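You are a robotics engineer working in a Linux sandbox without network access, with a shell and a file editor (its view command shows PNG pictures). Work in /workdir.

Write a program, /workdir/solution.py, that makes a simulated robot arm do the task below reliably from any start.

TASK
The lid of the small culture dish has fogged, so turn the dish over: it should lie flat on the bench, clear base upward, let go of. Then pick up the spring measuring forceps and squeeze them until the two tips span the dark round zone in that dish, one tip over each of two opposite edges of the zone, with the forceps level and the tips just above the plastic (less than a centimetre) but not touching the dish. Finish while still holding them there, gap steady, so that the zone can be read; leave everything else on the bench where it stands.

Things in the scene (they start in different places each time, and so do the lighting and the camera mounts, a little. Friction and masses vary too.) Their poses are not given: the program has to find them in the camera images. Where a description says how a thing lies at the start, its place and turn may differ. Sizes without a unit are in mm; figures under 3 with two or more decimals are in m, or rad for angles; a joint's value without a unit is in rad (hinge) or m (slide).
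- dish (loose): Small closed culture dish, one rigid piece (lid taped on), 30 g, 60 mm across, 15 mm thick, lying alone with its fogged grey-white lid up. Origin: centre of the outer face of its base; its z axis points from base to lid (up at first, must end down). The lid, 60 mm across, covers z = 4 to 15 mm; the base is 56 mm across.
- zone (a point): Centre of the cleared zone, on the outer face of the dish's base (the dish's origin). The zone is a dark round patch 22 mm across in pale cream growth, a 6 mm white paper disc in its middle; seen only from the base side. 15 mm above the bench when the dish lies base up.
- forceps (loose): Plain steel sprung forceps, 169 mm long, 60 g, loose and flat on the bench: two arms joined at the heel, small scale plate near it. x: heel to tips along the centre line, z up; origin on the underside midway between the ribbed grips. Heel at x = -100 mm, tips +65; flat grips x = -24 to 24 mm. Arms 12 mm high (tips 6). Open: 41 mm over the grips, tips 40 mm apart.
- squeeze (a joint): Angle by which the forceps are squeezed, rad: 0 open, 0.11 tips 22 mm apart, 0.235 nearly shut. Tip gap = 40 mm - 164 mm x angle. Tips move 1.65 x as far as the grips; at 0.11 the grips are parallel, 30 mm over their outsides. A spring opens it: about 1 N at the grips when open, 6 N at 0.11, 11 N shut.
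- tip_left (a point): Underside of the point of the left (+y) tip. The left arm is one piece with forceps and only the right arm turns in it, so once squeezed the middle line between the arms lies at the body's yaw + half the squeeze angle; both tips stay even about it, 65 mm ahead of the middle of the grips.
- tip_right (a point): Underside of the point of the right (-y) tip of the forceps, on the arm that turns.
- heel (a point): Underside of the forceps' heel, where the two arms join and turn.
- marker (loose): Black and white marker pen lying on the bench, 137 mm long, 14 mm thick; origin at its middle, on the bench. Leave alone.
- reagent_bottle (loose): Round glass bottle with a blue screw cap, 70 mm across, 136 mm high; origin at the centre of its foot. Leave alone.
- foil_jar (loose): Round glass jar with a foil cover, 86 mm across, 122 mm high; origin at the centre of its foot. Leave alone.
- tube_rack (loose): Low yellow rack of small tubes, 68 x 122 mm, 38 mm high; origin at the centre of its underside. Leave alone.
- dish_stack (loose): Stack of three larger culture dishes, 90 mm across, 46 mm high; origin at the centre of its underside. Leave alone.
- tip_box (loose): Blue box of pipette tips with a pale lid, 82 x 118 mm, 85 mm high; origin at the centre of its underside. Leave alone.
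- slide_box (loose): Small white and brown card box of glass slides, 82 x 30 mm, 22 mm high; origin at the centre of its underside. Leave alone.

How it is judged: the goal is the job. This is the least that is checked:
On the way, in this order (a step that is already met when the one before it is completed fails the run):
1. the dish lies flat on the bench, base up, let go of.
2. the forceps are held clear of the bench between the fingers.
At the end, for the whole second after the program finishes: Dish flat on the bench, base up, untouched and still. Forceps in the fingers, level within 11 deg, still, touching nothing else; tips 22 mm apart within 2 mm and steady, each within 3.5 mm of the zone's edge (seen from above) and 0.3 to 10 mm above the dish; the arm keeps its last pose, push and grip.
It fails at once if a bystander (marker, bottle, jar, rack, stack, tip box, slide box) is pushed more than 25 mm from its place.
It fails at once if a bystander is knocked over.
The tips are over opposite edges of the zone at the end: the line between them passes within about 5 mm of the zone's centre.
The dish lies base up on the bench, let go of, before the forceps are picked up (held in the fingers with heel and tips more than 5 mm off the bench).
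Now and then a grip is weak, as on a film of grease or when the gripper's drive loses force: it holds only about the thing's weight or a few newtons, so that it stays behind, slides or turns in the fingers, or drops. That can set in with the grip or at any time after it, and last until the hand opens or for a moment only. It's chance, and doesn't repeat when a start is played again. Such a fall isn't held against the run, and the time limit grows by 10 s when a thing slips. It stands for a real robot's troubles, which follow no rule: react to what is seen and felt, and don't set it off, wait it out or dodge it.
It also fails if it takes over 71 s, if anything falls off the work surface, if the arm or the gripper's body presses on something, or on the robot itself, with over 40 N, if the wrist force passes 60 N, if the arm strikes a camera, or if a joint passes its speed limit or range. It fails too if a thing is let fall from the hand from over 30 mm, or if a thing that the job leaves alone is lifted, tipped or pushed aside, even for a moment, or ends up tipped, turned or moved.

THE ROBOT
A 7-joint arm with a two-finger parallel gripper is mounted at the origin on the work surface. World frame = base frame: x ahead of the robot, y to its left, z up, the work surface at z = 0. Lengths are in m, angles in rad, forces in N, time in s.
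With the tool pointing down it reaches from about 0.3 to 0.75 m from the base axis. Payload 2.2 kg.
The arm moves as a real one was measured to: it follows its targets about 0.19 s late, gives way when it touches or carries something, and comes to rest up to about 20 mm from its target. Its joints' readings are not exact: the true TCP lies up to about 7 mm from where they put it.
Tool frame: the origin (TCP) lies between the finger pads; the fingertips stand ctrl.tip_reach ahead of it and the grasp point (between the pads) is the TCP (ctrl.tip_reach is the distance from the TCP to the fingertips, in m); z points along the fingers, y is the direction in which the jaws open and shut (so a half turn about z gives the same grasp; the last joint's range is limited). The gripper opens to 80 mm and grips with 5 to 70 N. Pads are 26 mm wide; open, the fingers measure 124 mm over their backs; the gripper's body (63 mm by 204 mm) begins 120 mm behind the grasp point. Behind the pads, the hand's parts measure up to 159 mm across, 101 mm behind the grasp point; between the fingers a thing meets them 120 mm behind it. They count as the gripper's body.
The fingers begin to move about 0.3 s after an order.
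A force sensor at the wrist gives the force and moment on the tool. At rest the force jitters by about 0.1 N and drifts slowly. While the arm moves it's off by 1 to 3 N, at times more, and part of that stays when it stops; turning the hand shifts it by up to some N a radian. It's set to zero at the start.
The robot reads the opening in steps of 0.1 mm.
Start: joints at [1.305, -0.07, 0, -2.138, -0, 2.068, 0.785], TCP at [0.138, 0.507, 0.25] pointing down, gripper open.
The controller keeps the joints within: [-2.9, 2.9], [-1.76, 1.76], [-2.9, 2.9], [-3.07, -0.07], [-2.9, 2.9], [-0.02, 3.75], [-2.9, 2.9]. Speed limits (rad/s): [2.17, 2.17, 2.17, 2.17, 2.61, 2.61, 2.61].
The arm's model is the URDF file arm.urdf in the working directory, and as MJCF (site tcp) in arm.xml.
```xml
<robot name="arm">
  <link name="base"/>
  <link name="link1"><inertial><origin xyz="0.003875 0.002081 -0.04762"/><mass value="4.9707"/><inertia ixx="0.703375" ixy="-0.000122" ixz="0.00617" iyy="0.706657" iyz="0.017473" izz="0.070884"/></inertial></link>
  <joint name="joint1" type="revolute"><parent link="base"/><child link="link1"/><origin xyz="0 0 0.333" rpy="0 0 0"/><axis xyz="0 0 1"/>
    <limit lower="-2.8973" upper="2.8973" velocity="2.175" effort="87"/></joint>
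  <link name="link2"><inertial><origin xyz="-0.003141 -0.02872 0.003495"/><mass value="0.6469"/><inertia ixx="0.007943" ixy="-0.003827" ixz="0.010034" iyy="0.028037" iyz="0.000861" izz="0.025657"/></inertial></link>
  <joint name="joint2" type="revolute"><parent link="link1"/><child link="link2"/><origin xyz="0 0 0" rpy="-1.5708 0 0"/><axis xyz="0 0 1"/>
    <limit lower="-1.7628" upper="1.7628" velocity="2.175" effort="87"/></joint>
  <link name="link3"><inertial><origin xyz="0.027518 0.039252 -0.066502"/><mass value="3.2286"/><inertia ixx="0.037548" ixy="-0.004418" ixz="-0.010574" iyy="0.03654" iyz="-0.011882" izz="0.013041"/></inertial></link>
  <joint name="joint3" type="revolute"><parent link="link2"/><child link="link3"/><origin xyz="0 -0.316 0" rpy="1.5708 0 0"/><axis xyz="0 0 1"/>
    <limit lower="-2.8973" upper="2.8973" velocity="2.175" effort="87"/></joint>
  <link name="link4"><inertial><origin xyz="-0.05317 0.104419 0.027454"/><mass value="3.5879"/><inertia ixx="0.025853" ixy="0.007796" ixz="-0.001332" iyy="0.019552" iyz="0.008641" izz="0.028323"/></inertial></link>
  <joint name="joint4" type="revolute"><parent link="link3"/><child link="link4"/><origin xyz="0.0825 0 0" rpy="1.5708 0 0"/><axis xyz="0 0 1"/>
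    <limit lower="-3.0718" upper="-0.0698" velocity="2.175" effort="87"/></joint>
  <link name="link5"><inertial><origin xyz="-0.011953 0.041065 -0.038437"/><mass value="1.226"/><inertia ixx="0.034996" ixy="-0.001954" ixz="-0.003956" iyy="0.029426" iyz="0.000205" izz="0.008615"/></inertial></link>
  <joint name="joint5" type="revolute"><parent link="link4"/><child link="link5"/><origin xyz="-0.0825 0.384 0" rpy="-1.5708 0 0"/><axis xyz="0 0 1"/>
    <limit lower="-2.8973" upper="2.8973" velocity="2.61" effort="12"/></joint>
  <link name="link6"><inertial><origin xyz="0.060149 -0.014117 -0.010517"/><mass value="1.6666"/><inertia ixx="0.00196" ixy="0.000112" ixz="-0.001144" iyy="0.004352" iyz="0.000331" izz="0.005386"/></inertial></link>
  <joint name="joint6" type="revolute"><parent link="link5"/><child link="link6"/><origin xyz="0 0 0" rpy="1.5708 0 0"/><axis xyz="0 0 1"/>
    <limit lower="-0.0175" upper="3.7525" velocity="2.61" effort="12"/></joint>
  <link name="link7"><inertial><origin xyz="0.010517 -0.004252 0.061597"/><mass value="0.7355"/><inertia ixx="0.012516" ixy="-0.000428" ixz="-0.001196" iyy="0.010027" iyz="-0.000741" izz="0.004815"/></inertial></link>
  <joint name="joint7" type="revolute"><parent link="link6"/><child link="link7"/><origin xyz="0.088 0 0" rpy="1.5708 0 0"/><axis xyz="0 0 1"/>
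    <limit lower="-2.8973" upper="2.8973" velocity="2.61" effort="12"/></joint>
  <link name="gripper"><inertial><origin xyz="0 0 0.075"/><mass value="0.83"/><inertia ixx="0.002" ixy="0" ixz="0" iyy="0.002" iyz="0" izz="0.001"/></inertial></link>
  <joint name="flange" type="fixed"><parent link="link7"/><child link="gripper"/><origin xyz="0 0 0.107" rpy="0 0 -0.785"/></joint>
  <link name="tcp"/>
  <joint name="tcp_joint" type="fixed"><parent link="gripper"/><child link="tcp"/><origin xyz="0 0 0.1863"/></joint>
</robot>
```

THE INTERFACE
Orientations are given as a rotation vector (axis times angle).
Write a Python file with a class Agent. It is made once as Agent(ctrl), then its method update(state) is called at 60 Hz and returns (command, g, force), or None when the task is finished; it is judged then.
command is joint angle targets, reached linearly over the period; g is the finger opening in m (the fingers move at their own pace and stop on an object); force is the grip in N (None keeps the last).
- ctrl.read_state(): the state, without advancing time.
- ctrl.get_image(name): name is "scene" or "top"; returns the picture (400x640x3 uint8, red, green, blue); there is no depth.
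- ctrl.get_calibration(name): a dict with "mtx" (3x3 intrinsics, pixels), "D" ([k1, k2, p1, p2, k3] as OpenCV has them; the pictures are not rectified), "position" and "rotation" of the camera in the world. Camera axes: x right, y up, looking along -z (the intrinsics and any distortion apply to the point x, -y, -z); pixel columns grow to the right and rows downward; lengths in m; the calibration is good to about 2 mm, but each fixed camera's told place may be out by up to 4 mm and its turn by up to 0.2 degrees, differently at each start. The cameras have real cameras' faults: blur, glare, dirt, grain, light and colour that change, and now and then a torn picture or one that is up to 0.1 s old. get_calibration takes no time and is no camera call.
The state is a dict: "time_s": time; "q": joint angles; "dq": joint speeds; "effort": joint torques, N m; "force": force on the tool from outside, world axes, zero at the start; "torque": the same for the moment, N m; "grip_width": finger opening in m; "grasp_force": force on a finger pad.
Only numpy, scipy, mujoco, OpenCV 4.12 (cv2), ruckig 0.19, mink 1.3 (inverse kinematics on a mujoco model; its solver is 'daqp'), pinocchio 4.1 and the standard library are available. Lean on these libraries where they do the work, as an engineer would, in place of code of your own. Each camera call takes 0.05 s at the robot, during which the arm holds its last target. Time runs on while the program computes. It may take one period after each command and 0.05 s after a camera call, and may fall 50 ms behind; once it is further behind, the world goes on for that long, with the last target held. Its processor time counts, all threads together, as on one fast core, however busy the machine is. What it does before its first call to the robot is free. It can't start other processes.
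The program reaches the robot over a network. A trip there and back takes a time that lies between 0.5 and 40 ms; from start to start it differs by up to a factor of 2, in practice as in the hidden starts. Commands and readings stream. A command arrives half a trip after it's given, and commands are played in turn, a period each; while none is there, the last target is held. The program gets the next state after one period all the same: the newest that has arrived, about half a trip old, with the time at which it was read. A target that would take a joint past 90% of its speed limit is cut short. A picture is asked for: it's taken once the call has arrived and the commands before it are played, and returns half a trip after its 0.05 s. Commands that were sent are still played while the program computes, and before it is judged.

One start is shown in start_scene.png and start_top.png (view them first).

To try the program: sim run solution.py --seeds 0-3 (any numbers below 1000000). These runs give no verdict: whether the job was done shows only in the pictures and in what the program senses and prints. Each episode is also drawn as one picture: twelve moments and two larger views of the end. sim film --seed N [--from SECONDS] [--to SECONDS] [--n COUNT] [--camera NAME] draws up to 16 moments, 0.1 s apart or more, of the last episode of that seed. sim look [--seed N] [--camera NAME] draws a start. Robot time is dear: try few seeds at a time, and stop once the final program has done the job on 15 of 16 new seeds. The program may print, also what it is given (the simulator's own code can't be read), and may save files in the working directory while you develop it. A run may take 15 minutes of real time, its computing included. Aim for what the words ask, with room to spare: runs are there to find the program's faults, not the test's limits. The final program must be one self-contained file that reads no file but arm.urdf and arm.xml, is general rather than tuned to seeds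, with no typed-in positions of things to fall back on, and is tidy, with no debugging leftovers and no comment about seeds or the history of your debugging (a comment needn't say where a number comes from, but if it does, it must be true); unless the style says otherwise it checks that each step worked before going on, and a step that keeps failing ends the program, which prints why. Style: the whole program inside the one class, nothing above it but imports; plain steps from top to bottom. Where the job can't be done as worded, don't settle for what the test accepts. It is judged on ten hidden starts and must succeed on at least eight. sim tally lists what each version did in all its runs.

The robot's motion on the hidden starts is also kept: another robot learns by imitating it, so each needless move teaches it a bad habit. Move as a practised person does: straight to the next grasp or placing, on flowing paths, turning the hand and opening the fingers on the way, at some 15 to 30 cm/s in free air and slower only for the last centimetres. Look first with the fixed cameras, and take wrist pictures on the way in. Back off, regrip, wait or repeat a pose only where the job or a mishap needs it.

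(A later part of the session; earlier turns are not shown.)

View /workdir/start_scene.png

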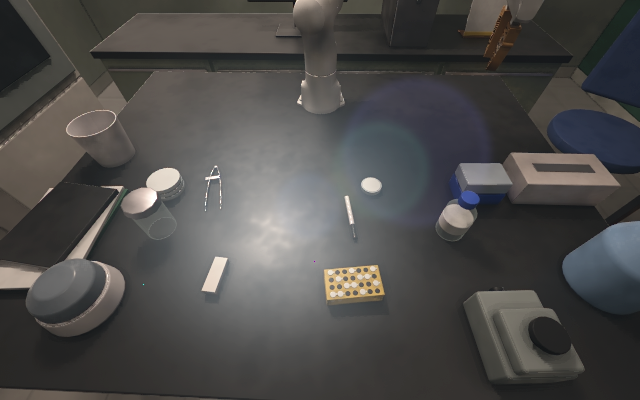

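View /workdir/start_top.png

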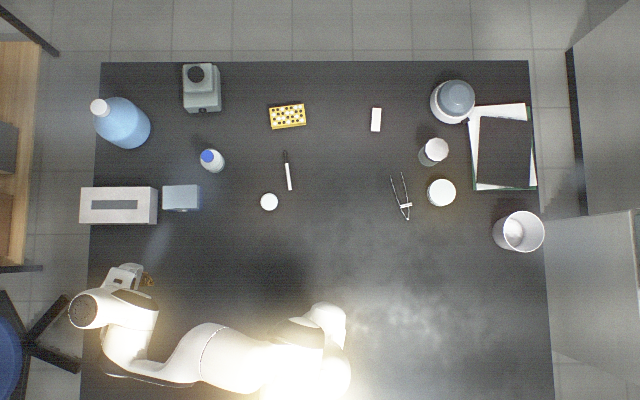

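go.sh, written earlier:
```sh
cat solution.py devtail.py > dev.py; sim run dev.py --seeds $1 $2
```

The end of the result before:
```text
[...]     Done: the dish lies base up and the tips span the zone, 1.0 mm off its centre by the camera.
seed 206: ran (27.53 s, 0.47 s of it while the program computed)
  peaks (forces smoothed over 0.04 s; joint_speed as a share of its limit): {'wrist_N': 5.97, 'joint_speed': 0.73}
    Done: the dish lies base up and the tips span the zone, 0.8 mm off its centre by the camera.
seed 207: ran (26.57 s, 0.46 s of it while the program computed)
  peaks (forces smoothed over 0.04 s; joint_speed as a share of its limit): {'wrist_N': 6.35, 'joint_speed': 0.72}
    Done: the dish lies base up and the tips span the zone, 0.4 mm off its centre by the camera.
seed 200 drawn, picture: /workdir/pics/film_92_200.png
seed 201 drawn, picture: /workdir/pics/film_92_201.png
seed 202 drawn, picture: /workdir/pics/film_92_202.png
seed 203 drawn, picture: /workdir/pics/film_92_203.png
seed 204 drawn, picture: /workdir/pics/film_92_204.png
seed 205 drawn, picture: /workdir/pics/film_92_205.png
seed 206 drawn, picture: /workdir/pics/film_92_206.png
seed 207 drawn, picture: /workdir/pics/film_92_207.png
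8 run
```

```bash
cd /workdir && cat solution.py
```

```bash
cd /workdir && cat devtail.py go.sh; ls -t logs | head -20; ls -t pics | head; sim tally
```

View /workdir/pics/film_92_200.png

View /workdir/pics/film_92_203.png

```text
import cv2
import mink
import mujoco
import numpy as np
import ruckig
from scipy.interpolate import CubicSpline
from scipy.ndimage import gaussian_filter1d
from scipy.optimize import minimize
from scipy.spatial.transform import Rotation


class Agent:
    """Turns the dish over in two quarter turns, then spans its zone with the forceps.

    The steps are generators that yield once per control period; job() lists them in order.
    A hand pose is (x, y, z, yaw, lean about x, lean about y) of the pinch point, which lies
    between the pads, PINCH behind the fingertips. Lengths are in m.
    """

    class Mishap(Exception):
        """A step did not work."""

    DT = 1 / 60

    # The arm's spring-damper drive, friction and unlisted hand weight, from logged motion.
    DELAY = 7
    STIFFNESS = np.array([40, 30, 50, 25, 35, 25, 10.0])
    DAMPING = np.array([5.4, 7.1, 5.5, 6.0, 3.5, 2.5, 1.4])
    FLANGE_STIFFNESS = np.array([400, 400, 400, 15, 15, 15.0])
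    FLANGE_DAMPING = np.array([37, 37, 37, 2, 2, 2.0])
    FRICTION = np.array([0.78, 1.03, 0.80, 0.76, 0.82, 0.62, 0.36])
    EXTRA_WEIGHT = 3.7
    EXTRA_MOMENT = np.array([0.02, -0.01, 0.5])

    # The hand and how it is used.
    PINCH = 0.0125
    LEAN = np.pi / 4
    CORNER = PINCH * np.sqrt(2)  # from the pinch point down to the corner of a leaning pad
    FINGER = np.array([(0, 2), (25, 16), (50, 25), (75, 36), (112, 41)]) / 1000  # from the tip: distance, thickness
    OPEN = 0.08
    CREEP = 0.018  # m/s when feeling for the bench
    PAD_TOUCH = 0.4  # N on a pad that count as a touch

    # The dish.
    RADIUS, THICKNESS = 0.030, 0.015
    DISH_SHUT, DISH_FORCE = 0.05, 15.0  # the order for gripping it

    # The forceps. Outline of the left arm, piece by piece: x, y, height, half thickness.
    ARM = np.array([(-99, 1, 12, 1.5), (-90, 6, 12, 1.5), (-68, 12, 12, 1.5), (-45, 15, 12, 1.5),
                    (-24, 17.3, 12, 1.6), (25.5, 20, 9.5, 1.3), (51, 20.2, 6, 1), (65, 20, 6, 1)]) / 1000
    PLATE = np.array([(-58, 15, 13), (-45.5, 15, 13), (-45.5, -28.5, 13), (-58, -28.5, 13)]) / 1000
    GRIP_X = -0.008  # where along the forceps the pads close
    TIPS_AHEAD = 0.065 - GRIP_X
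    GRIPS_ACROSS = 0.041
    FORCEPS_OPEN = 0.058
    TIGHT_OPEN, TIGHT_ROLL = 0.052, 0.14  # for forceps that lie beside something tall
    SQUEEZED = 0.0288  # the soft pads give about 1 mm, so this leaves 30 mm over the grips
    FORCEPS_FORCE = 30.0  # only a limit: the fingers stop at SQUEEZED
    TIP_GAP = 0.022
    TIP_CLEARANCE = 0.0045

    AREA = (0.20, 0.85, -0.55, 0.55)  # the part of the bench that is searched: x and y range
    CELL = 0.003  # of the plan views made from the pictures

    def __init__(self, ctrl):
        cv2.setNumThreads(1)
        self.model = mujoco.MjModel.from_xml_path("arm.xml")
        self.data = mujoco.MjData(self.model)
        self.config = mink.Configuration(self.model)
        self.reach_task = mink.FrameTask("tcp", "site", 1.0, 0.3)
        self.elbow_task = mink.PostureTask(self.model, [0, 0, 0.01, 0, 0, 0, 0])
        self.elbow_task.set_target(np.zeros(7))
        self.forceps_templates = [(yaw, self.forceps_template(yaw)) for yaw in np.radians(np.arange(-180, 180, 5))]

        self.ctrl = ctrl
        self.cameras = {name: ctrl.get_calibration(name) for name in ("top", "scene")}
        for camera in self.cameras.values():
            camera["axes"] = Rotation.from_rotvec(camera["rotation"]).as_matrix() * [1, -1, -1]
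        self.state = ctrl.read_state()
        point, axes = self.felt_hand()
        self.pose = self.hand_pose(point[:2], point[2], np.arctan2(axes[1, 0], axes[0, 0]))
        self.q = np.array(self.state["q"])
        self.history = [self.q] * (self.DELAY + 3)
        self.trim = np.zeros(7)
        self.gap, self.force = self.OPEN, self.DISH_FORCE
        self.load = None  # what the fingers hold
        self.lid_side = 1  # the y side that the lid is turned towards
        self.half_turn = 0.0  # the hand's yaw minus the held forceps' heading
        self.pad_forces = []  # felt while the forceps are carried
        self.bench = 0.0  # the bench's height by the joint readings
        self.offsets = {name: np.zeros(2) for name in self.cameras}  # seen place minus place by the joint readings
        self.first_views = self.first_dish = self.obstacles = None
        self.steps = self.job()

    def update(self, state):
        self.state = state
        if self.load == "forceps" and (self.pose[2] > self.bench + self.PINCH + 0.015 or not self.squeeze_is_right()):
            self.pad_forces.append(state["grasp_force"])
        try:
            next(self.steps)
        except StopIteration:
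            return None
        except self.Mishap as mishap:
            print(f"Stopped: {mishap}.")
            return None
        return self.servo(), self.gap, self.force

    # ------------------------------------------------------------------ the job

    def job(self):
        dish, forceps = self.survey()
        self.map_obstacles(forceps, forceps_in_the_way=True)
        zone = yield from self.turn_dish_over(dish)
        self.map_obstacles(forceps, forceps_in_the_way=False)
        miss = yield from self.measure_zone(zone, forceps)
        print(f"Done: the dish lies base up and the tips span the zone, {1000 * miss:.1f} mm off its centre by the camera.")

    def survey(self):
        """Finds the dish and the forceps before the arm moves."""
        for _ in range(3):
            try:
                self.first_views = self.look(3)
                dish = self.find_dish(self.first_views, self.spot_flat_dish(self.first_views), ("lid up",))
                self.first_dish = dish["top"]
                return dish, self.find_forceps(self.first_views, dish)
            except self.Mishap as mishap:
                trouble = mishap
        raise trouble

    def turn_dish_over(self, dish):
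        """Returns the place of the zone."""
        station, trouble = self.choose_station(self.place_of(dish)), None
        for _ in range(5):
            try:
                if trouble:
                    views = yield from self.back_off_and_look(trouble)
                    dish = self.find_dish(views, self.spot_moved_dish(views), ("lid up", "base up", "on edge"))
                if dish["lies"] == "base up":
                    return self.place_of(dish)
                if dish["lies"] == "lid up":
                    base_face, side = yield from self.stand_dish_on_edge(dish, station)
                else:
                    base_face, side = yield from self.bring_standing_dish(dish, station)
                return (yield from self.lay_dish_base_up(base_face, side))
            except self.Mishap as mishap:
                trouble = mishap
        raise self.Mishap(f"the dish could not be turned over: {trouble}")

    def stand_dish_on_edge(self, dish, station):
        """First quarter turn. Returns where the base's face stands, and the y side that the lid faces."""
        yaw, side = self.choose_dish_grasp(self.place_of(dish), station)
        self.lid_side = side
        above = self.hand_pose(self.place_of(dish), self.CORNER + 0.028, yaw, side * self.LEAN)
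        yield from self.travel(above, arrive=0.005, gap=self.OPEN)
        yield from self.find_fingers(("top", "scene"), dish)
        down = self.hand_pose(self.place_of(dish), self.CORNER, yaw, side * self.LEAN)
        touched = yield from self.travel(down, leave=0, arc=0, arrive=0.02, creep=0.007)
        if not touched or self.pose[2] > self.CORNER + 0.011:
            raise self.Mishap("the fingers did not reach the bench beside the dish")
        self.bench = self.pose[2] - self.CORNER
        yield from self.grip_dish()
        standing = self.hand_pose(station, self.bench + self.RADIUS, np.pi / 2, -side * self.LEAN)
        yield from self.set_dish_down(standing, creep=0.006)
        return station - [0, side * self.CORNER], side

    def bring_standing_dish(self, dish, station):
        """Moves a dish that a mishap left on its edge to the station. Returns as stand_dish_on_edge."""
        turns = round((np.pi / 2 - dish["heading"]) / np.pi)
        yaw, side = dish["heading"] + turns * np.pi, -1 if turns % 2 else 1
        if abs((self.cameras["scene"]["position"][:2] - dish["scene"]) @ self.direction(yaw)) < 0.2:
            side = self.lid_side  # neither face shows well, so go by the way it was being turned
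        around = self.hand_pose(self.place_of(dish), self.bench + self.RADIUS, yaw)
        yield from self.travel(around, arrive=0.05, gap=self.OPEN)
        yield from self.grip_dish()
        yield from self.set_dish_down(self.hand_pose(station, self.bench + self.RADIUS, np.pi / 2), creep=0.009)
        return station - [0, side * self.THICKNESS / 2], side

    def lay_dish_base_up(self, base_face, side):
        """Second quarter turn. The pads stop just short of the lid's face, which will be the underside."""
        place = base_face + [0, side * (self.THICKNESS - 0.0015 - self.CORNER)]
        yield from self.move(self.hand_pose(place, self.bench + self.RADIUS, np.pi / 2, side * self.LEAN))
        yield from self.grip_dish()
        lying = self.hand_pose(place, self.bench + self.CORNER, np.pi / 2, -side * self.LEAN)
        yield from self.set_dish_down(lying, creep=0.006)
        for name in self.cameras:
            picture = self.look(1, (name,))[name]
            _, _, shows_zone = self.fit_dish(picture, name, place + self.offsets[name], "base up", self.finger_solids())
            if shows_zone:
                return place
        raise self.Mishap("the dish does not lie base up")

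    def grip_dish(self):
        for _ in range(3):
            yield from self.set_fingers(self.DISH_SHUT, self.DISH_FORCE)
            if not 0.053 < self.state["grip_width"] < 0.062:
                raise self.Mishap("the fingers missed the dish")
            if self.state["grasp_force"] > 0.7 * self.DISH_FORCE:
                self.load = "dish"
                return
            print("The grip on the dish is weak: gripping again.")
            yield from self.set_fingers(self.OPEN)
        raise self.Mishap("the grip on the dish stays weak")

    def set_dish_down(self, pose, creep):
        touched = yield from self.travel(pose, leave=0.005, arc=0.013, arrive=creep + 0.006, creep=creep)
        yield from self.set_fingers(self.OPEN)
        if not touched or abs(self.pose[2] - pose[2]) > 0.012:
            raise self.Mishap("the dish shifted in the fingers")

    def measure_zone(self, zone, forceps):
        """Returns how far the middle between the tips ends from the zone's centre."""
        trouble = None
        for _ in range(4):
            try:
                if trouble:
                    views = yield from self.back_off_and_look(trouble)
                    dish = self.find_dish(views, zone + self.offsets["top"], ("base up",))
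                    zone, forceps = self.place_of(dish), self.find_forceps(views, dish)
                heading = self.choose_heading(zone)
                yield from self.pick_up_forceps(forceps, heading)
                if trouble and self.may_be_propped(forceps, dish):
                    yield from self.reseat_forceps(zone, heading)
                for _ in range(2):
                    miss = yield from self.span_zone(zone, heading)
                    if miss is not None:
                        return miss
                    print("The forceps do not sit right in the fingers: laying them down to grip them again.")
                    yield from self.reseat_forceps(zone, heading)
                raise self.Mishap("the forceps will not sit right in the fingers")
            except self.Mishap as mishap:
                trouble = mishap
        raise self.Mishap(f"the tips could not be brought over the zone: {trouble}")

    def pick_up_forceps(self, forceps, heading):
        self.half_turn = self.choose_half_turn(forceps, heading)
        yaw = forceps["heading"] + self.half_turn
        gap, roll = self.choose_forceps_grasp(self.place_of(forceps), yaw)
        above = self.hand_pose(self.place_of(forceps), self.bench + self.PINCH + 0.027, yaw, roll=roll)
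        yield from self.travel(above, leave=0.018, arrive=0.005, gap=gap)
        yield from self.find_fingers(("scene",), forceps)
        place, raised = self.place_of(forceps), gap / 2 * np.sin(abs(roll))
        down = self.hand_pose(place, self.bench + self.PINCH + raised, yaw, roll=roll)
        touched = yield from self.travel(down, leave=0, arc=0, arrive=0.019, creep=0.007)
        if not touched or self.pose[2] > down[2] + 0.008:
            raise self.Mishap("the fingers did not reach the bench beside the forceps")
        if roll:  # the hand comes upright as the closing fingers make room
            self.gap = self.GRIPS_ACROSS
            yield from self.wait(0.1)
            yield from self.move(self.hand_pose(place, self.pose[2] - raised, yaw))
        yield from self.squeeze_forceps()

    def squeeze_forceps(self):
        """Closes on the grips while the forceps lie on the bench, which fixes their height in the hand."""
        for _ in range(3):
            yield from self.set_fingers(self.SQUEEZED, self.FORCEPS_FORCE)
            if self.squeeze_is_right():
                self.bench, self.load, self.pad_forces = self.felt_hand()[0][2] - self.PINCH, "forceps", []
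                return
            if self.state["grip_width"] < self.SQUEEZED + 0.0007:
                raise self.Mishap("the fingers missed the forceps' grips")
            print("The grip on the forceps is weak: gripping again.")
            yield from self.set_fingers(self.TIGHT_OPEN)
        raise self.Mishap("the grip on the forceps stays weak")

    def squeeze_is_right(self):
        return self.state["grip_width"] < self.SQUEEZED + 0.0007 and 4.0 < self.state["grasp_force"] < 10.0

    def span_zone(self, zone, heading):
        """Steers the tips over the zone by the scene camera. Returns the miss, or None if the forceps need regripping.

        The first look is from just short of the zone, where the tips stand out against the bench.
        """
        ahead, across = self.direction(heading), self.direction(heading + np.pi / 2)
        height = self.bench + self.PINCH + self.THICKNESS + self.TIP_CLEARANCE
        short = self.hand_pose(zone - (self.TIPS_AHEAD + 0.02) * ahead, height + 0.012, heading + self.half_turn)
        yield from self.travel(short, leave=0.02, arc=0.015, arrive=0.005)
        centre = zone + self.offsets["scene"]
        for look in range(4):
            yield from self.settle()
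            picture = self.look(4, ("scene",))["scene"]
            seen, _, shows_zone = self.fit_dish(picture, "scene", centre, "base up")
            if look == 0 and not shows_zone:
                return None
            if look == 0 or (shows_zone and np.linalg.norm(seen - centre) > 0.0025):  # the first, clear view is the best
                centre = seen
< truncated lines 286-633 >
....linalg.norm(offset) < 0.02:
                self.offsets[name] = offset
                thing["trust"][name] *= 1 + 150 * (match - 0.7) ** 2
        place = self.place_of(thing)
        self.offsets = {name: thing[name] - place for name in self.cameras}

    def hand_offset(self, picture, name):
        """Where the orange fingers are seen, minus where the joint readings put them, and the match."""
        fingers = self.finger_solids()
        point, axes = self.felt_hand()
        body = point + np.array([(x, y, z) for x in (-0.03, 0.03) for y in (-0.1, 0.1) for z in (-0.13, -0.19)]) @ axes.T
        low, high = self.window(name, fingers[:, :12], 4)
        drawn = self.silhouette(name, fingers, low, high) * (1 - self.silhouette(name, body[None], low, high))
        red, green, blue = cv2.split(cv2.GaussianBlur(picture, (0, 0), 0.6))
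        orange = np.maximum(red - green - 0.2 * (green - blue), 0) / ((red + green + blue) / 3 + 40)
        seen = cv2.getRectSubPix(orange, high - low + 16, (low + high - 1) / 2)
        scores = cv2.matchTemplate(seen, cv2.GaussianBlur(drawn, (0, 0), 0.9), cv2.TM_CCOEFF_NORMED)
        _, match, _, best = cv2.minMaxLoc(cv2.resize(scores, None, fx=15, fy=15, interpolation=cv2.INTER_LANCZOS4))
        pixels = self.project(name, fingers[:, :12].mean((0, 1)) + 0.001 * np.eye(3, k=-1))
        return 0.001 * np.linalg.solve((pixels[1:] - pixels[0]).T, (np.array(best) - 7) / 15 - 8), match

    def spot_flat_dish(self, views):
        """Rough place of the 60 mm pale disc that both cameras see at the dish's height."""
        disc = np.clip((self.RADIUS - np.hypot(*np.mgrid[-14:15, -14:15]) * self.CELL) / self.CELL + 0.5, 0, 1)
        scores = sum(cv2.matchTemplate(self.band_pass(self.plan_view(views[name].mean(2), name, 0.013)),
                                       self.band_pass(np.float32(disc)), cv2.TM_CCOEFF_NORMED) for name in views)
        return self.from_cell(np.array(cv2.minMaxLoc(scores)[3]) + 14)

    def spot_moved_dish(self, views):
        """Rough place of the brightest small patch within reach that was bare bench or dish in the first picture."""
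        now, before = [cv2.morphologyEx(cv2.GaussianBlur(self.plan_view(v["top"].mean(2), "top", 0.0), (0, 0), 1.0),
                                        cv2.MORPH_TOPHAT, np.ones((25, 25))) for v in (views, self.first_views)]
        places = self.plan_places()
        before[np.linalg.norm(places - self.first_dish, axis=2) < 0.045] = 0
        free = np.all([room > 0 for _, room in self.obstacles], axis=0)
        free &= (places[..., 0] > 0.31) & (np.linalg.norm(places, axis=2) < 0.78)
        gain = np.maximum(now - 1.3 * cv2.dilate(before, np.ones((3, 3))), 0) * free
        return self.from_cell(np.array(cv2.minMaxLoc(cv2.GaussianBlur(gain, (0, 0), 0.016 / self.CELL))[3]))

    def find_dish(self, views, guess, ways):
        """The dish's place in each camera, and which of the ways it lies."""
        options = []
        for lies in ways:
            fits = {name: self.fit_dish(views[name], name, guess, lies) for name in views}
            if lies != "on edge" and any(fit[2] for fit in fits.values()) != (lies == "base up"):
                continue
            dish = {name: fit[0][:2] for name, fit in fits.items()}
            dish.update(lies=lies, trust={name: fit[1] ** 2 + 1e-6 for name, fit in fits.items()})
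            if lies == "on edge":
                dish["heading"] = fits["scene"][0][2]
            options.append((sum(fit[1] for fit in fits.values()), dish))
        if not options or max(match for match, _ in options) < 0.8:
            raise self.Mishap("the dish is not in sight")
        return max(options, key=lambda option: option[0])[1]

    def fit_dish(self, picture, name, guess, lies, hidden=None):
        """Returns (x, y[, the way the lid faces]), the match, and whether the zone shows in the dish's face."""
        shifts = [(x, y) for x in (-0.007, 0, 0.007) for y in (-0.007, 0, 0.007)]
        if lies == "on edge":
            starts = [np.r_[guess + shift, heading] for shift in shifts[1::2] + [(0, 0)]
                      for heading in np.radians(np.arange(-180, 180, 20))]
        else:
            starts = [guess + shift for shift in shifts]
        values, match, shades = self.fit(picture, name, lambda values: self.dish_parts(name, lies, *values), starts,
                                         [0.003, 0.003, 0.15][:len(starts[0])], hidden)
        shows_zone = (lies == "base up" and match > 0.4
                      and np.linalg.norm(shades[2] - shades[3]) > max(25, 0.4 * np.linalg.norm(shades[2])))
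        return values, match, shows_zone

    def find_forceps(self, views, dish):
        """The place of the forceps' grip point in each camera, and their heading."""
        plan, options = self.band_pass(self.plan_view(views["top"].mean(2), "top", 0.012)), []
        for yaw, template in self.forceps_templates:
            _, match, _, cell = cv2.minMaxLoc(cv2.matchTemplate(plan, template, cv2.TM_CCOEFF_NORMED))
            options.append((match, cell, yaw))
        match, cell, yaw = max(options)
        if match < 0.3:
            raise self.Mishap("the forceps are not in sight")
        guess, fits = self.from_cell(np.array(cell) + len(template) // 2), {}
        for name, reach in (("top", 0.002), ("scene", 0.008)):
            starts = [np.r_[guess + (x, y), yaw] for x in np.linspace(-reach, reach, 5) for y in np.linspace(-reach, reach, 5)]
            fits[name] = self.fit(views[name].mean(2), name, lambda v: self.forceps_parts(v[0], v[1], 0.0, v[2]),
                                  starts, [0.002, 0.002, 0.03])
        forceps = {name: fit[0][:2] for name, fit in fits.items()}
        forceps.update(heading=fits["top"][0][2], trust={name: fit[1] ** 2 + 1e-6 for name, fit in fits.items()})

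        # Glare can mislead the scene camera's fit; the cameras should differ here about as they do at the dish.
        expected = forceps["top"] + dish["scene"] - dish["top"]
        if min(dish["trust"].values()) > 0.6 and np.linalg.norm(forceps["scene"] - expected) > 0.005:
            forceps["scene"] = expected
        return forceps

    def fit_held_forceps(self, picture, zone):
        """Where the scene camera sees the middle between the tips, and whether the forceps sit level and in place."""
        point, _ = self.felt_hand()
        heading, height = self.pose[3] - self.half_turn, point[2] - self.PINCH - self.bench
        ahead, across = self.direction(heading), self.direction(heading + np.pi / 2)
        offset, finger_match = self.hand_offset(picture, "scene")
        if finger_match < 0.6:
            offset = self.offsets["scene"]
        pinch = point[:2] + offset

        def parts(values):
            along, aside, yaw, pitch = values
            return self.forceps_parts(*(pinch + along * ahead + aside * across), height, heading + yaw, pitch, self.TIP_GAP)

        lid, base = self.dish_parts("scene", "base up", *zone)[:2]
        hidden = [*(self.finger_solids() + np.r_[offset, -self.bench]), *lid, *base]
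        starts = [np.array([along, 0, 0, 0]) for along in np.arange(-0.018, 0.019, 0.002)]
        values, match, _ = self.fit(picture.mean(2), "scene", parts, starts, [0.002, 0.001, 0.01, 0.02], hidden,
                                    spread=[0.03, 0.004, 0.06, 0.2])
        along, aside, yaw, pitch = values
        in_place = finger_match < 0.8 or -0.013 < along < 0.006  # forceps that slid down look as if slid ahead
        tips = pinch + (along + self.TIPS_AHEAD) * ahead + (aside + self.TIPS_AHEAD * yaw) * across
        return tips, in_place and abs(pitch) < 0.06 and match > 0.15

    def fit(self, picture, name, parts, starts, steps, hidden=None, spread=np.inf):
        """Finds the values for which parts(values), each part in a shade of its own, best explain a picture.

        Returns the values, the share of the local contrast that they explain, and the shades.
        Pixels under the hidden solids are ignored; values are drawn to zero within their spread.
        """
        some = [starts[index] for index in (0, len(starts) // 4, len(starts) // 2, -1)]
        corners = np.concatenate([part.reshape(-1, 3) for start in some for part in parts(start)])
        low, high = self.window(name, corners, 5)
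        used = np.ones((high - low)[::-1], np.float32)
        if hidden is not None:
            used[cv2.GaussianBlur(self.silhouette(name, hidden, low, high), (0, 0), 0.7) > 0.12] = 0
        share = cv2.GaussianBlur(used, (0, 0), 3.0) + 1e-4

        def detail(image, blur):
            return (used * (cv2.GaussianBlur(image, (0, 0), blur) - cv2.GaussianBlur(image * used, (0, 0), 3.0) / share)).ravel()

        seen = np.stack([detail(channel, 0.6) for channel in cv2.split(picture[low[1]:high[1], low[0]:high[0]])], axis=1)

        def explain(values):
            free, layers = 1, []
            for part in reversed(parts(values)):
                cover = self.silhouette(name, part, low, high)
                layers.insert(0, detail(cover * free, 0.75))
                free = free * (1 - cover)
            layers = np.array(layers)
            shades = np.linalg.solve(layers @ layers.T + 0.1 * np.eye(len(layers)), layers @ seen)
            return np.sum(shades * (layers @ seen)) / (np.sum(seen ** 2) + 1e-6), shades

        def cost(scaled):
            return (1 - explain(scaled * steps)[0]) * (1 + np.sum((scaled * steps / spread) ** 2))

        start = min(np.array(starts) / steps, key=cost)
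        simplex = start + np.eye(len(start) + 1, len(start), k=-1)
        options = dict(initial_simplex=simplex, xatol=0.07, fatol=0.01, maxfev=120)
        best = minimize(cost, start, method="Nelder-Mead", options=options)
        return best.x * steps, *explain(best.x * steps)

    # ------------------------------------------------------------------ shapes and projection
    # A part is an array of convex solids, each given by its corners; parts are listed back to front.

    def finger_solids(self):
        point, axes = self.felt_hand()
        half = self.state["grip_width"] / 2
        return point + np.array([[(x, side * (half + y), self.PINCH - back) for back, thickness in self.FINGER
                                  for x in (-0.012, 0.012) for y in (0, thickness)] for side in (1, -1)]) @ axes.T

    def dish_parts(self, name, lies, x, y, heading=0.0):
        if lies == "on edge":
            axes, height = Rotation.from_euler("ZY", [heading, np.pi / 2]).as_matrix(), self.RADIUS
        else:
            axes, height = np.diag([1, 1, 1 if lies == "lid up" else -1]), self.THICKNESS / 2
        angles = np.linspace(0, 2 * np.pi, 24, endpoint=False)
        ring = np.outer(np.cos(angles), axes[:, 0]) + np.outer(np.sin(angles), axes[:, 1])
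        centre = np.array([x, y, height])

        def drum(radius, *levels):
            return np.concatenate([centre + radius * ring + (level - self.THICKNESS / 2) * axes[:, 2] for level in levels])[None]

        lid, base = drum(self.RADIUS, 0.004, self.THICKNESS), drum(0.028, 0, 0.004)
        if (self.cameras[name]["position"] - centre) @ axes[:, 2] > 0:
            return [base, lid, drum(self.RADIUS, self.THICKNESS)]
        return [lid, base, drum(0.027, 0), drum(0.011, 0)]

    def forceps_parts(self, x, y, height, yaw, pitch=0.0, tip_gap=0.040):
        """The arms' sides, their upper edges and the scale plate, with the grip point's underside at (x, y, height)."""
        hinge, squeeze = np.array([self.ARM[0, 0], 0, 0]), (0.040 - tip_gap) / 0.164
        axes = Rotation.from_euler("ZY", [yaw, pitch]).as_matrix()
        turns = Rotation.from_rotvec([(0, 0, -squeeze / 2), (0, 0, squeeze / 2)]).as_matrix()
        arm = np.stack([np.c_[end[:, 0], end[:, 1] + wall * self.ARM[:-1, 3], up * self.ARM[:-1, 2]]
                        for up in (0, 1) for end in (self.ARM[:-1], self.ARM[1:]) for wall in (1, -1)], axis=1)
        left, right, plate = [((corners - hinge) @ turn.T + hinge - [self.GRIP_X, 0, 0]) @ axes.T + [x, y, height]
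                              for corners, turn in ((arm, turns[0]), (arm * [1, -1, 1], turns[1]), (self.PLATE[None], turns[0]))]
        return [left, right, left[:, 4:], right[:, 4:], plate]

    def forceps_template(self, yaw, size=71):
        """The forceps as they show in a plan view."""
        drawn = np.zeros((4 * size, 4 * size), np.float32)
        for part, shade in zip(self.forceps_parts(0, 0, 0, yaw)[2:], (0.6, 0.6, 1.0)):
            for corners in np.int32(np.round(2 * size - 0.5 - 4 * part[..., 1::-1] / self.CELL)):
                cv2.fillConvexPoly(drawn, cv2.convexHull(corners), shade)
        return self.band_pass(cv2.resize(drawn, (size, size), interpolation=cv2.INTER_AREA))

    def band_pass(self, plan):
        return cv2.GaussianBlur(plan, (0, 0), 0.002 / self.CELL) - cv2.GaussianBlur(plan, (0, 0), 0.007 / self.CELL)

    def plan_view(self, picture, name, height):
        """The picture laid onto a level plane, ahead at the top and left to the left."""
        places = self.plan_places()
        pixels = self.project(name, np.dstack([places, np.full(places.shape[:2], height)]))
        return self.sample(picture, pixels)

    @staticmethod
    def sample(picture, pixels):
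        return cv2.remap(picture, np.float32(pixels), None, cv2.INTER_LINEAR, borderMode=cv2.BORDER_REPLICATE)

    def plan_places(self):
        columns, rows = self.to_cell(np.array(self.AREA[::2]))
        return self.from_cell(np.dstack(np.meshgrid(np.arange(columns), np.arange(rows))))

    def to_cell(self, place):
        return (self.AREA[1::2] - place)[..., ::-1] / self.CELL

    def from_cell(self, cell):
        return self.AREA[1::2] - cell[..., ::-1] * self.CELL

    def project(self, name, points):
        camera = self.cameras[name]
        local = (points - camera["position"]) @ camera["axes"]
        xy = local[..., :2] / local[..., 2:]
        r2, (k1, k2, _, _, k3) = (xy ** 2).sum(-1, keepdims=True), camera["D"]
        return xy * (1 + r2 * (k1 + r2 * (k2 + r2 * k3))) * np.diag(camera["mtx"])[:2] + camera["mtx"][:2, 2]

    def window(self, name, points, margin):
        """Corners of the box of pixels around some points."""
        pixels = self.project(name, points).reshape(-1, 2)
        low = np.clip(np.floor(pixels.min(0)).astype(int) - margin, 0, (630, 390))
        return low, np.clip(np.ceil(pixels.max(0)).astype(int) + margin, low + 10, (640, 400))

    def silhouette(self, name, solids, low, high):
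        """How much of each pixel in a window the solids cover; drawn at four times the size."""
        drawn = np.zeros(4 * (high - low)[::-1], np.uint8)
        for corners in solids:
            corners = np.int32(np.round(16 * (4 * (self.project(name, corners) - low) + 1.5)))
            cv2.fillConvexPoly(drawn, cv2.convexHull(corners), 255, cv2.LINE_8, 4)
        return cv2.resize(drawn, high - low, interpolation=cv2.INTER_AREA) / np.float32(255)
```

```text

import pickle, time, traceback
Base = Agent
class Agent(Base):
    SNAP = ('final',)
    def __init__(s, ctrl):
        s.log=[]; s.notes=[]; s.snaps=[]; s.pics=[]
        super().__init__(ctrl)
        np.set_printoptions(precision=4, suppress=True, linewidth=200)
    def look(s,*a,**k):
        v=super().look(*a,**k); s.pics.append((s.state,s.pose.copy(),{n:v[n].astype(np.uint8) for n in v})); return v
    def note(s,*a):
        print('%.1f'%s.state['time_s'],*a)
        if a[0] in s.SNAP: s.want=a[0]
    want=None
    def update(s, st):
        try: r=super().update(st)
        except Exception: traceback.print_exc(); print(traceback.format_exc()); r=None
        if s.want:
            s.snaps.append((s.want,st,s.pose.copy(),{n:[s.ctrl.get_image(n) for i in range(3 if s.want=='final' else 1)] for n in ('scene','top')})); s.want=None
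        if r is None:
            name='logs/%d.pkl'%int(abs(s.cameras['top']['position'][0])*1e6)
            print(name); pickle.dump(dict(log=s.log,snaps=s.snaps,cams=s.cameras,pics=s.pics),open(name,'wb'))
        else: s.log.append((st,r[0],s.q,s.pose,s.gap))
        return r
cat solution.py devtail.py > dev.py; sim run dev.py --seeds $1 $2
271895.pkl
241841.pkl
245589.pkl
242832.pkl
258985.pkl
253801.pkl
264761.pkl
246893.pkl
film_92_207.png
film_92_206.png
film_92_205.png
film_92_204.png
film_92_203.png
film_92_202.png
film_92_201.png
film_92_200.png
film_84_111.png
film_84_110.png
versions 1-7: 24 runs
version 8, probe.py: 36 runs, on seeds 12-47; peak wrist force 0 N, highest fall 0 mm, largest shift of a thing to be left alone 0 mm
version 9, dev.py: 4 runs, on seeds 3,6,11,41; peak wrist force 6 N, highest fall 0 mm, largest shift of a thing to be left alone 0 mm
version 10, dev12.py: 1 runs, on seeds 12; peak wrist force 6 N, highest fall 2 mm, largest shift of a thing to be left alone 0 mm
version 11, dev13.py: 1 runs, on seeds 13; peak wrist force 6 N, highest fall 10 mm, largest shift of a thing to be left alone 0 mm
version 12, dev14.py: 1 runs, on seeds 14; peak wrist force 6 N, highest fall 3 mm, largest shift of a thing to be left alone 0 mm
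version 13, dev19.py: 1 runs, on seeds 19; peak wrist force 5 N, highest fall 0 mm, largest shift of a thing to be left alone 0 mm
version 14, dev20.py: 1 runs, on seeds 20; peak wrist force 8 N, highest fall 5 mm, largest shift of a thing to be left alone 0 mm
version 15, dev14.py: 1 runs, on seeds 14; peak wrist force 7 N, highest fall 30 mm, largest shift of a thing to be left alone 0 mm
version 16, dev.py: 2 runs, on seeds 23,29; peak wrist force 51 N, highest fall 9 mm, largest shift of a thing to be left alone 12 mm
version 17, dev.py: 8 runs, on seeds 100-107; peak wrist force 6 N, highest fall 0 mm, largest shift of a thing to be left alone 0 mm
version 18, dev.py: 4 runs, on seeds 108-111; peak wrist force 7 N, highest fall 0 mm, largest shift of a thing to be left alone 0 mm
version 19, solution.py as it stands: 8 runs, on seeds 200-207; peak wrist force 8 N, highest fall 0 mm, largest shift of a thing to be left alone 0 mm
```

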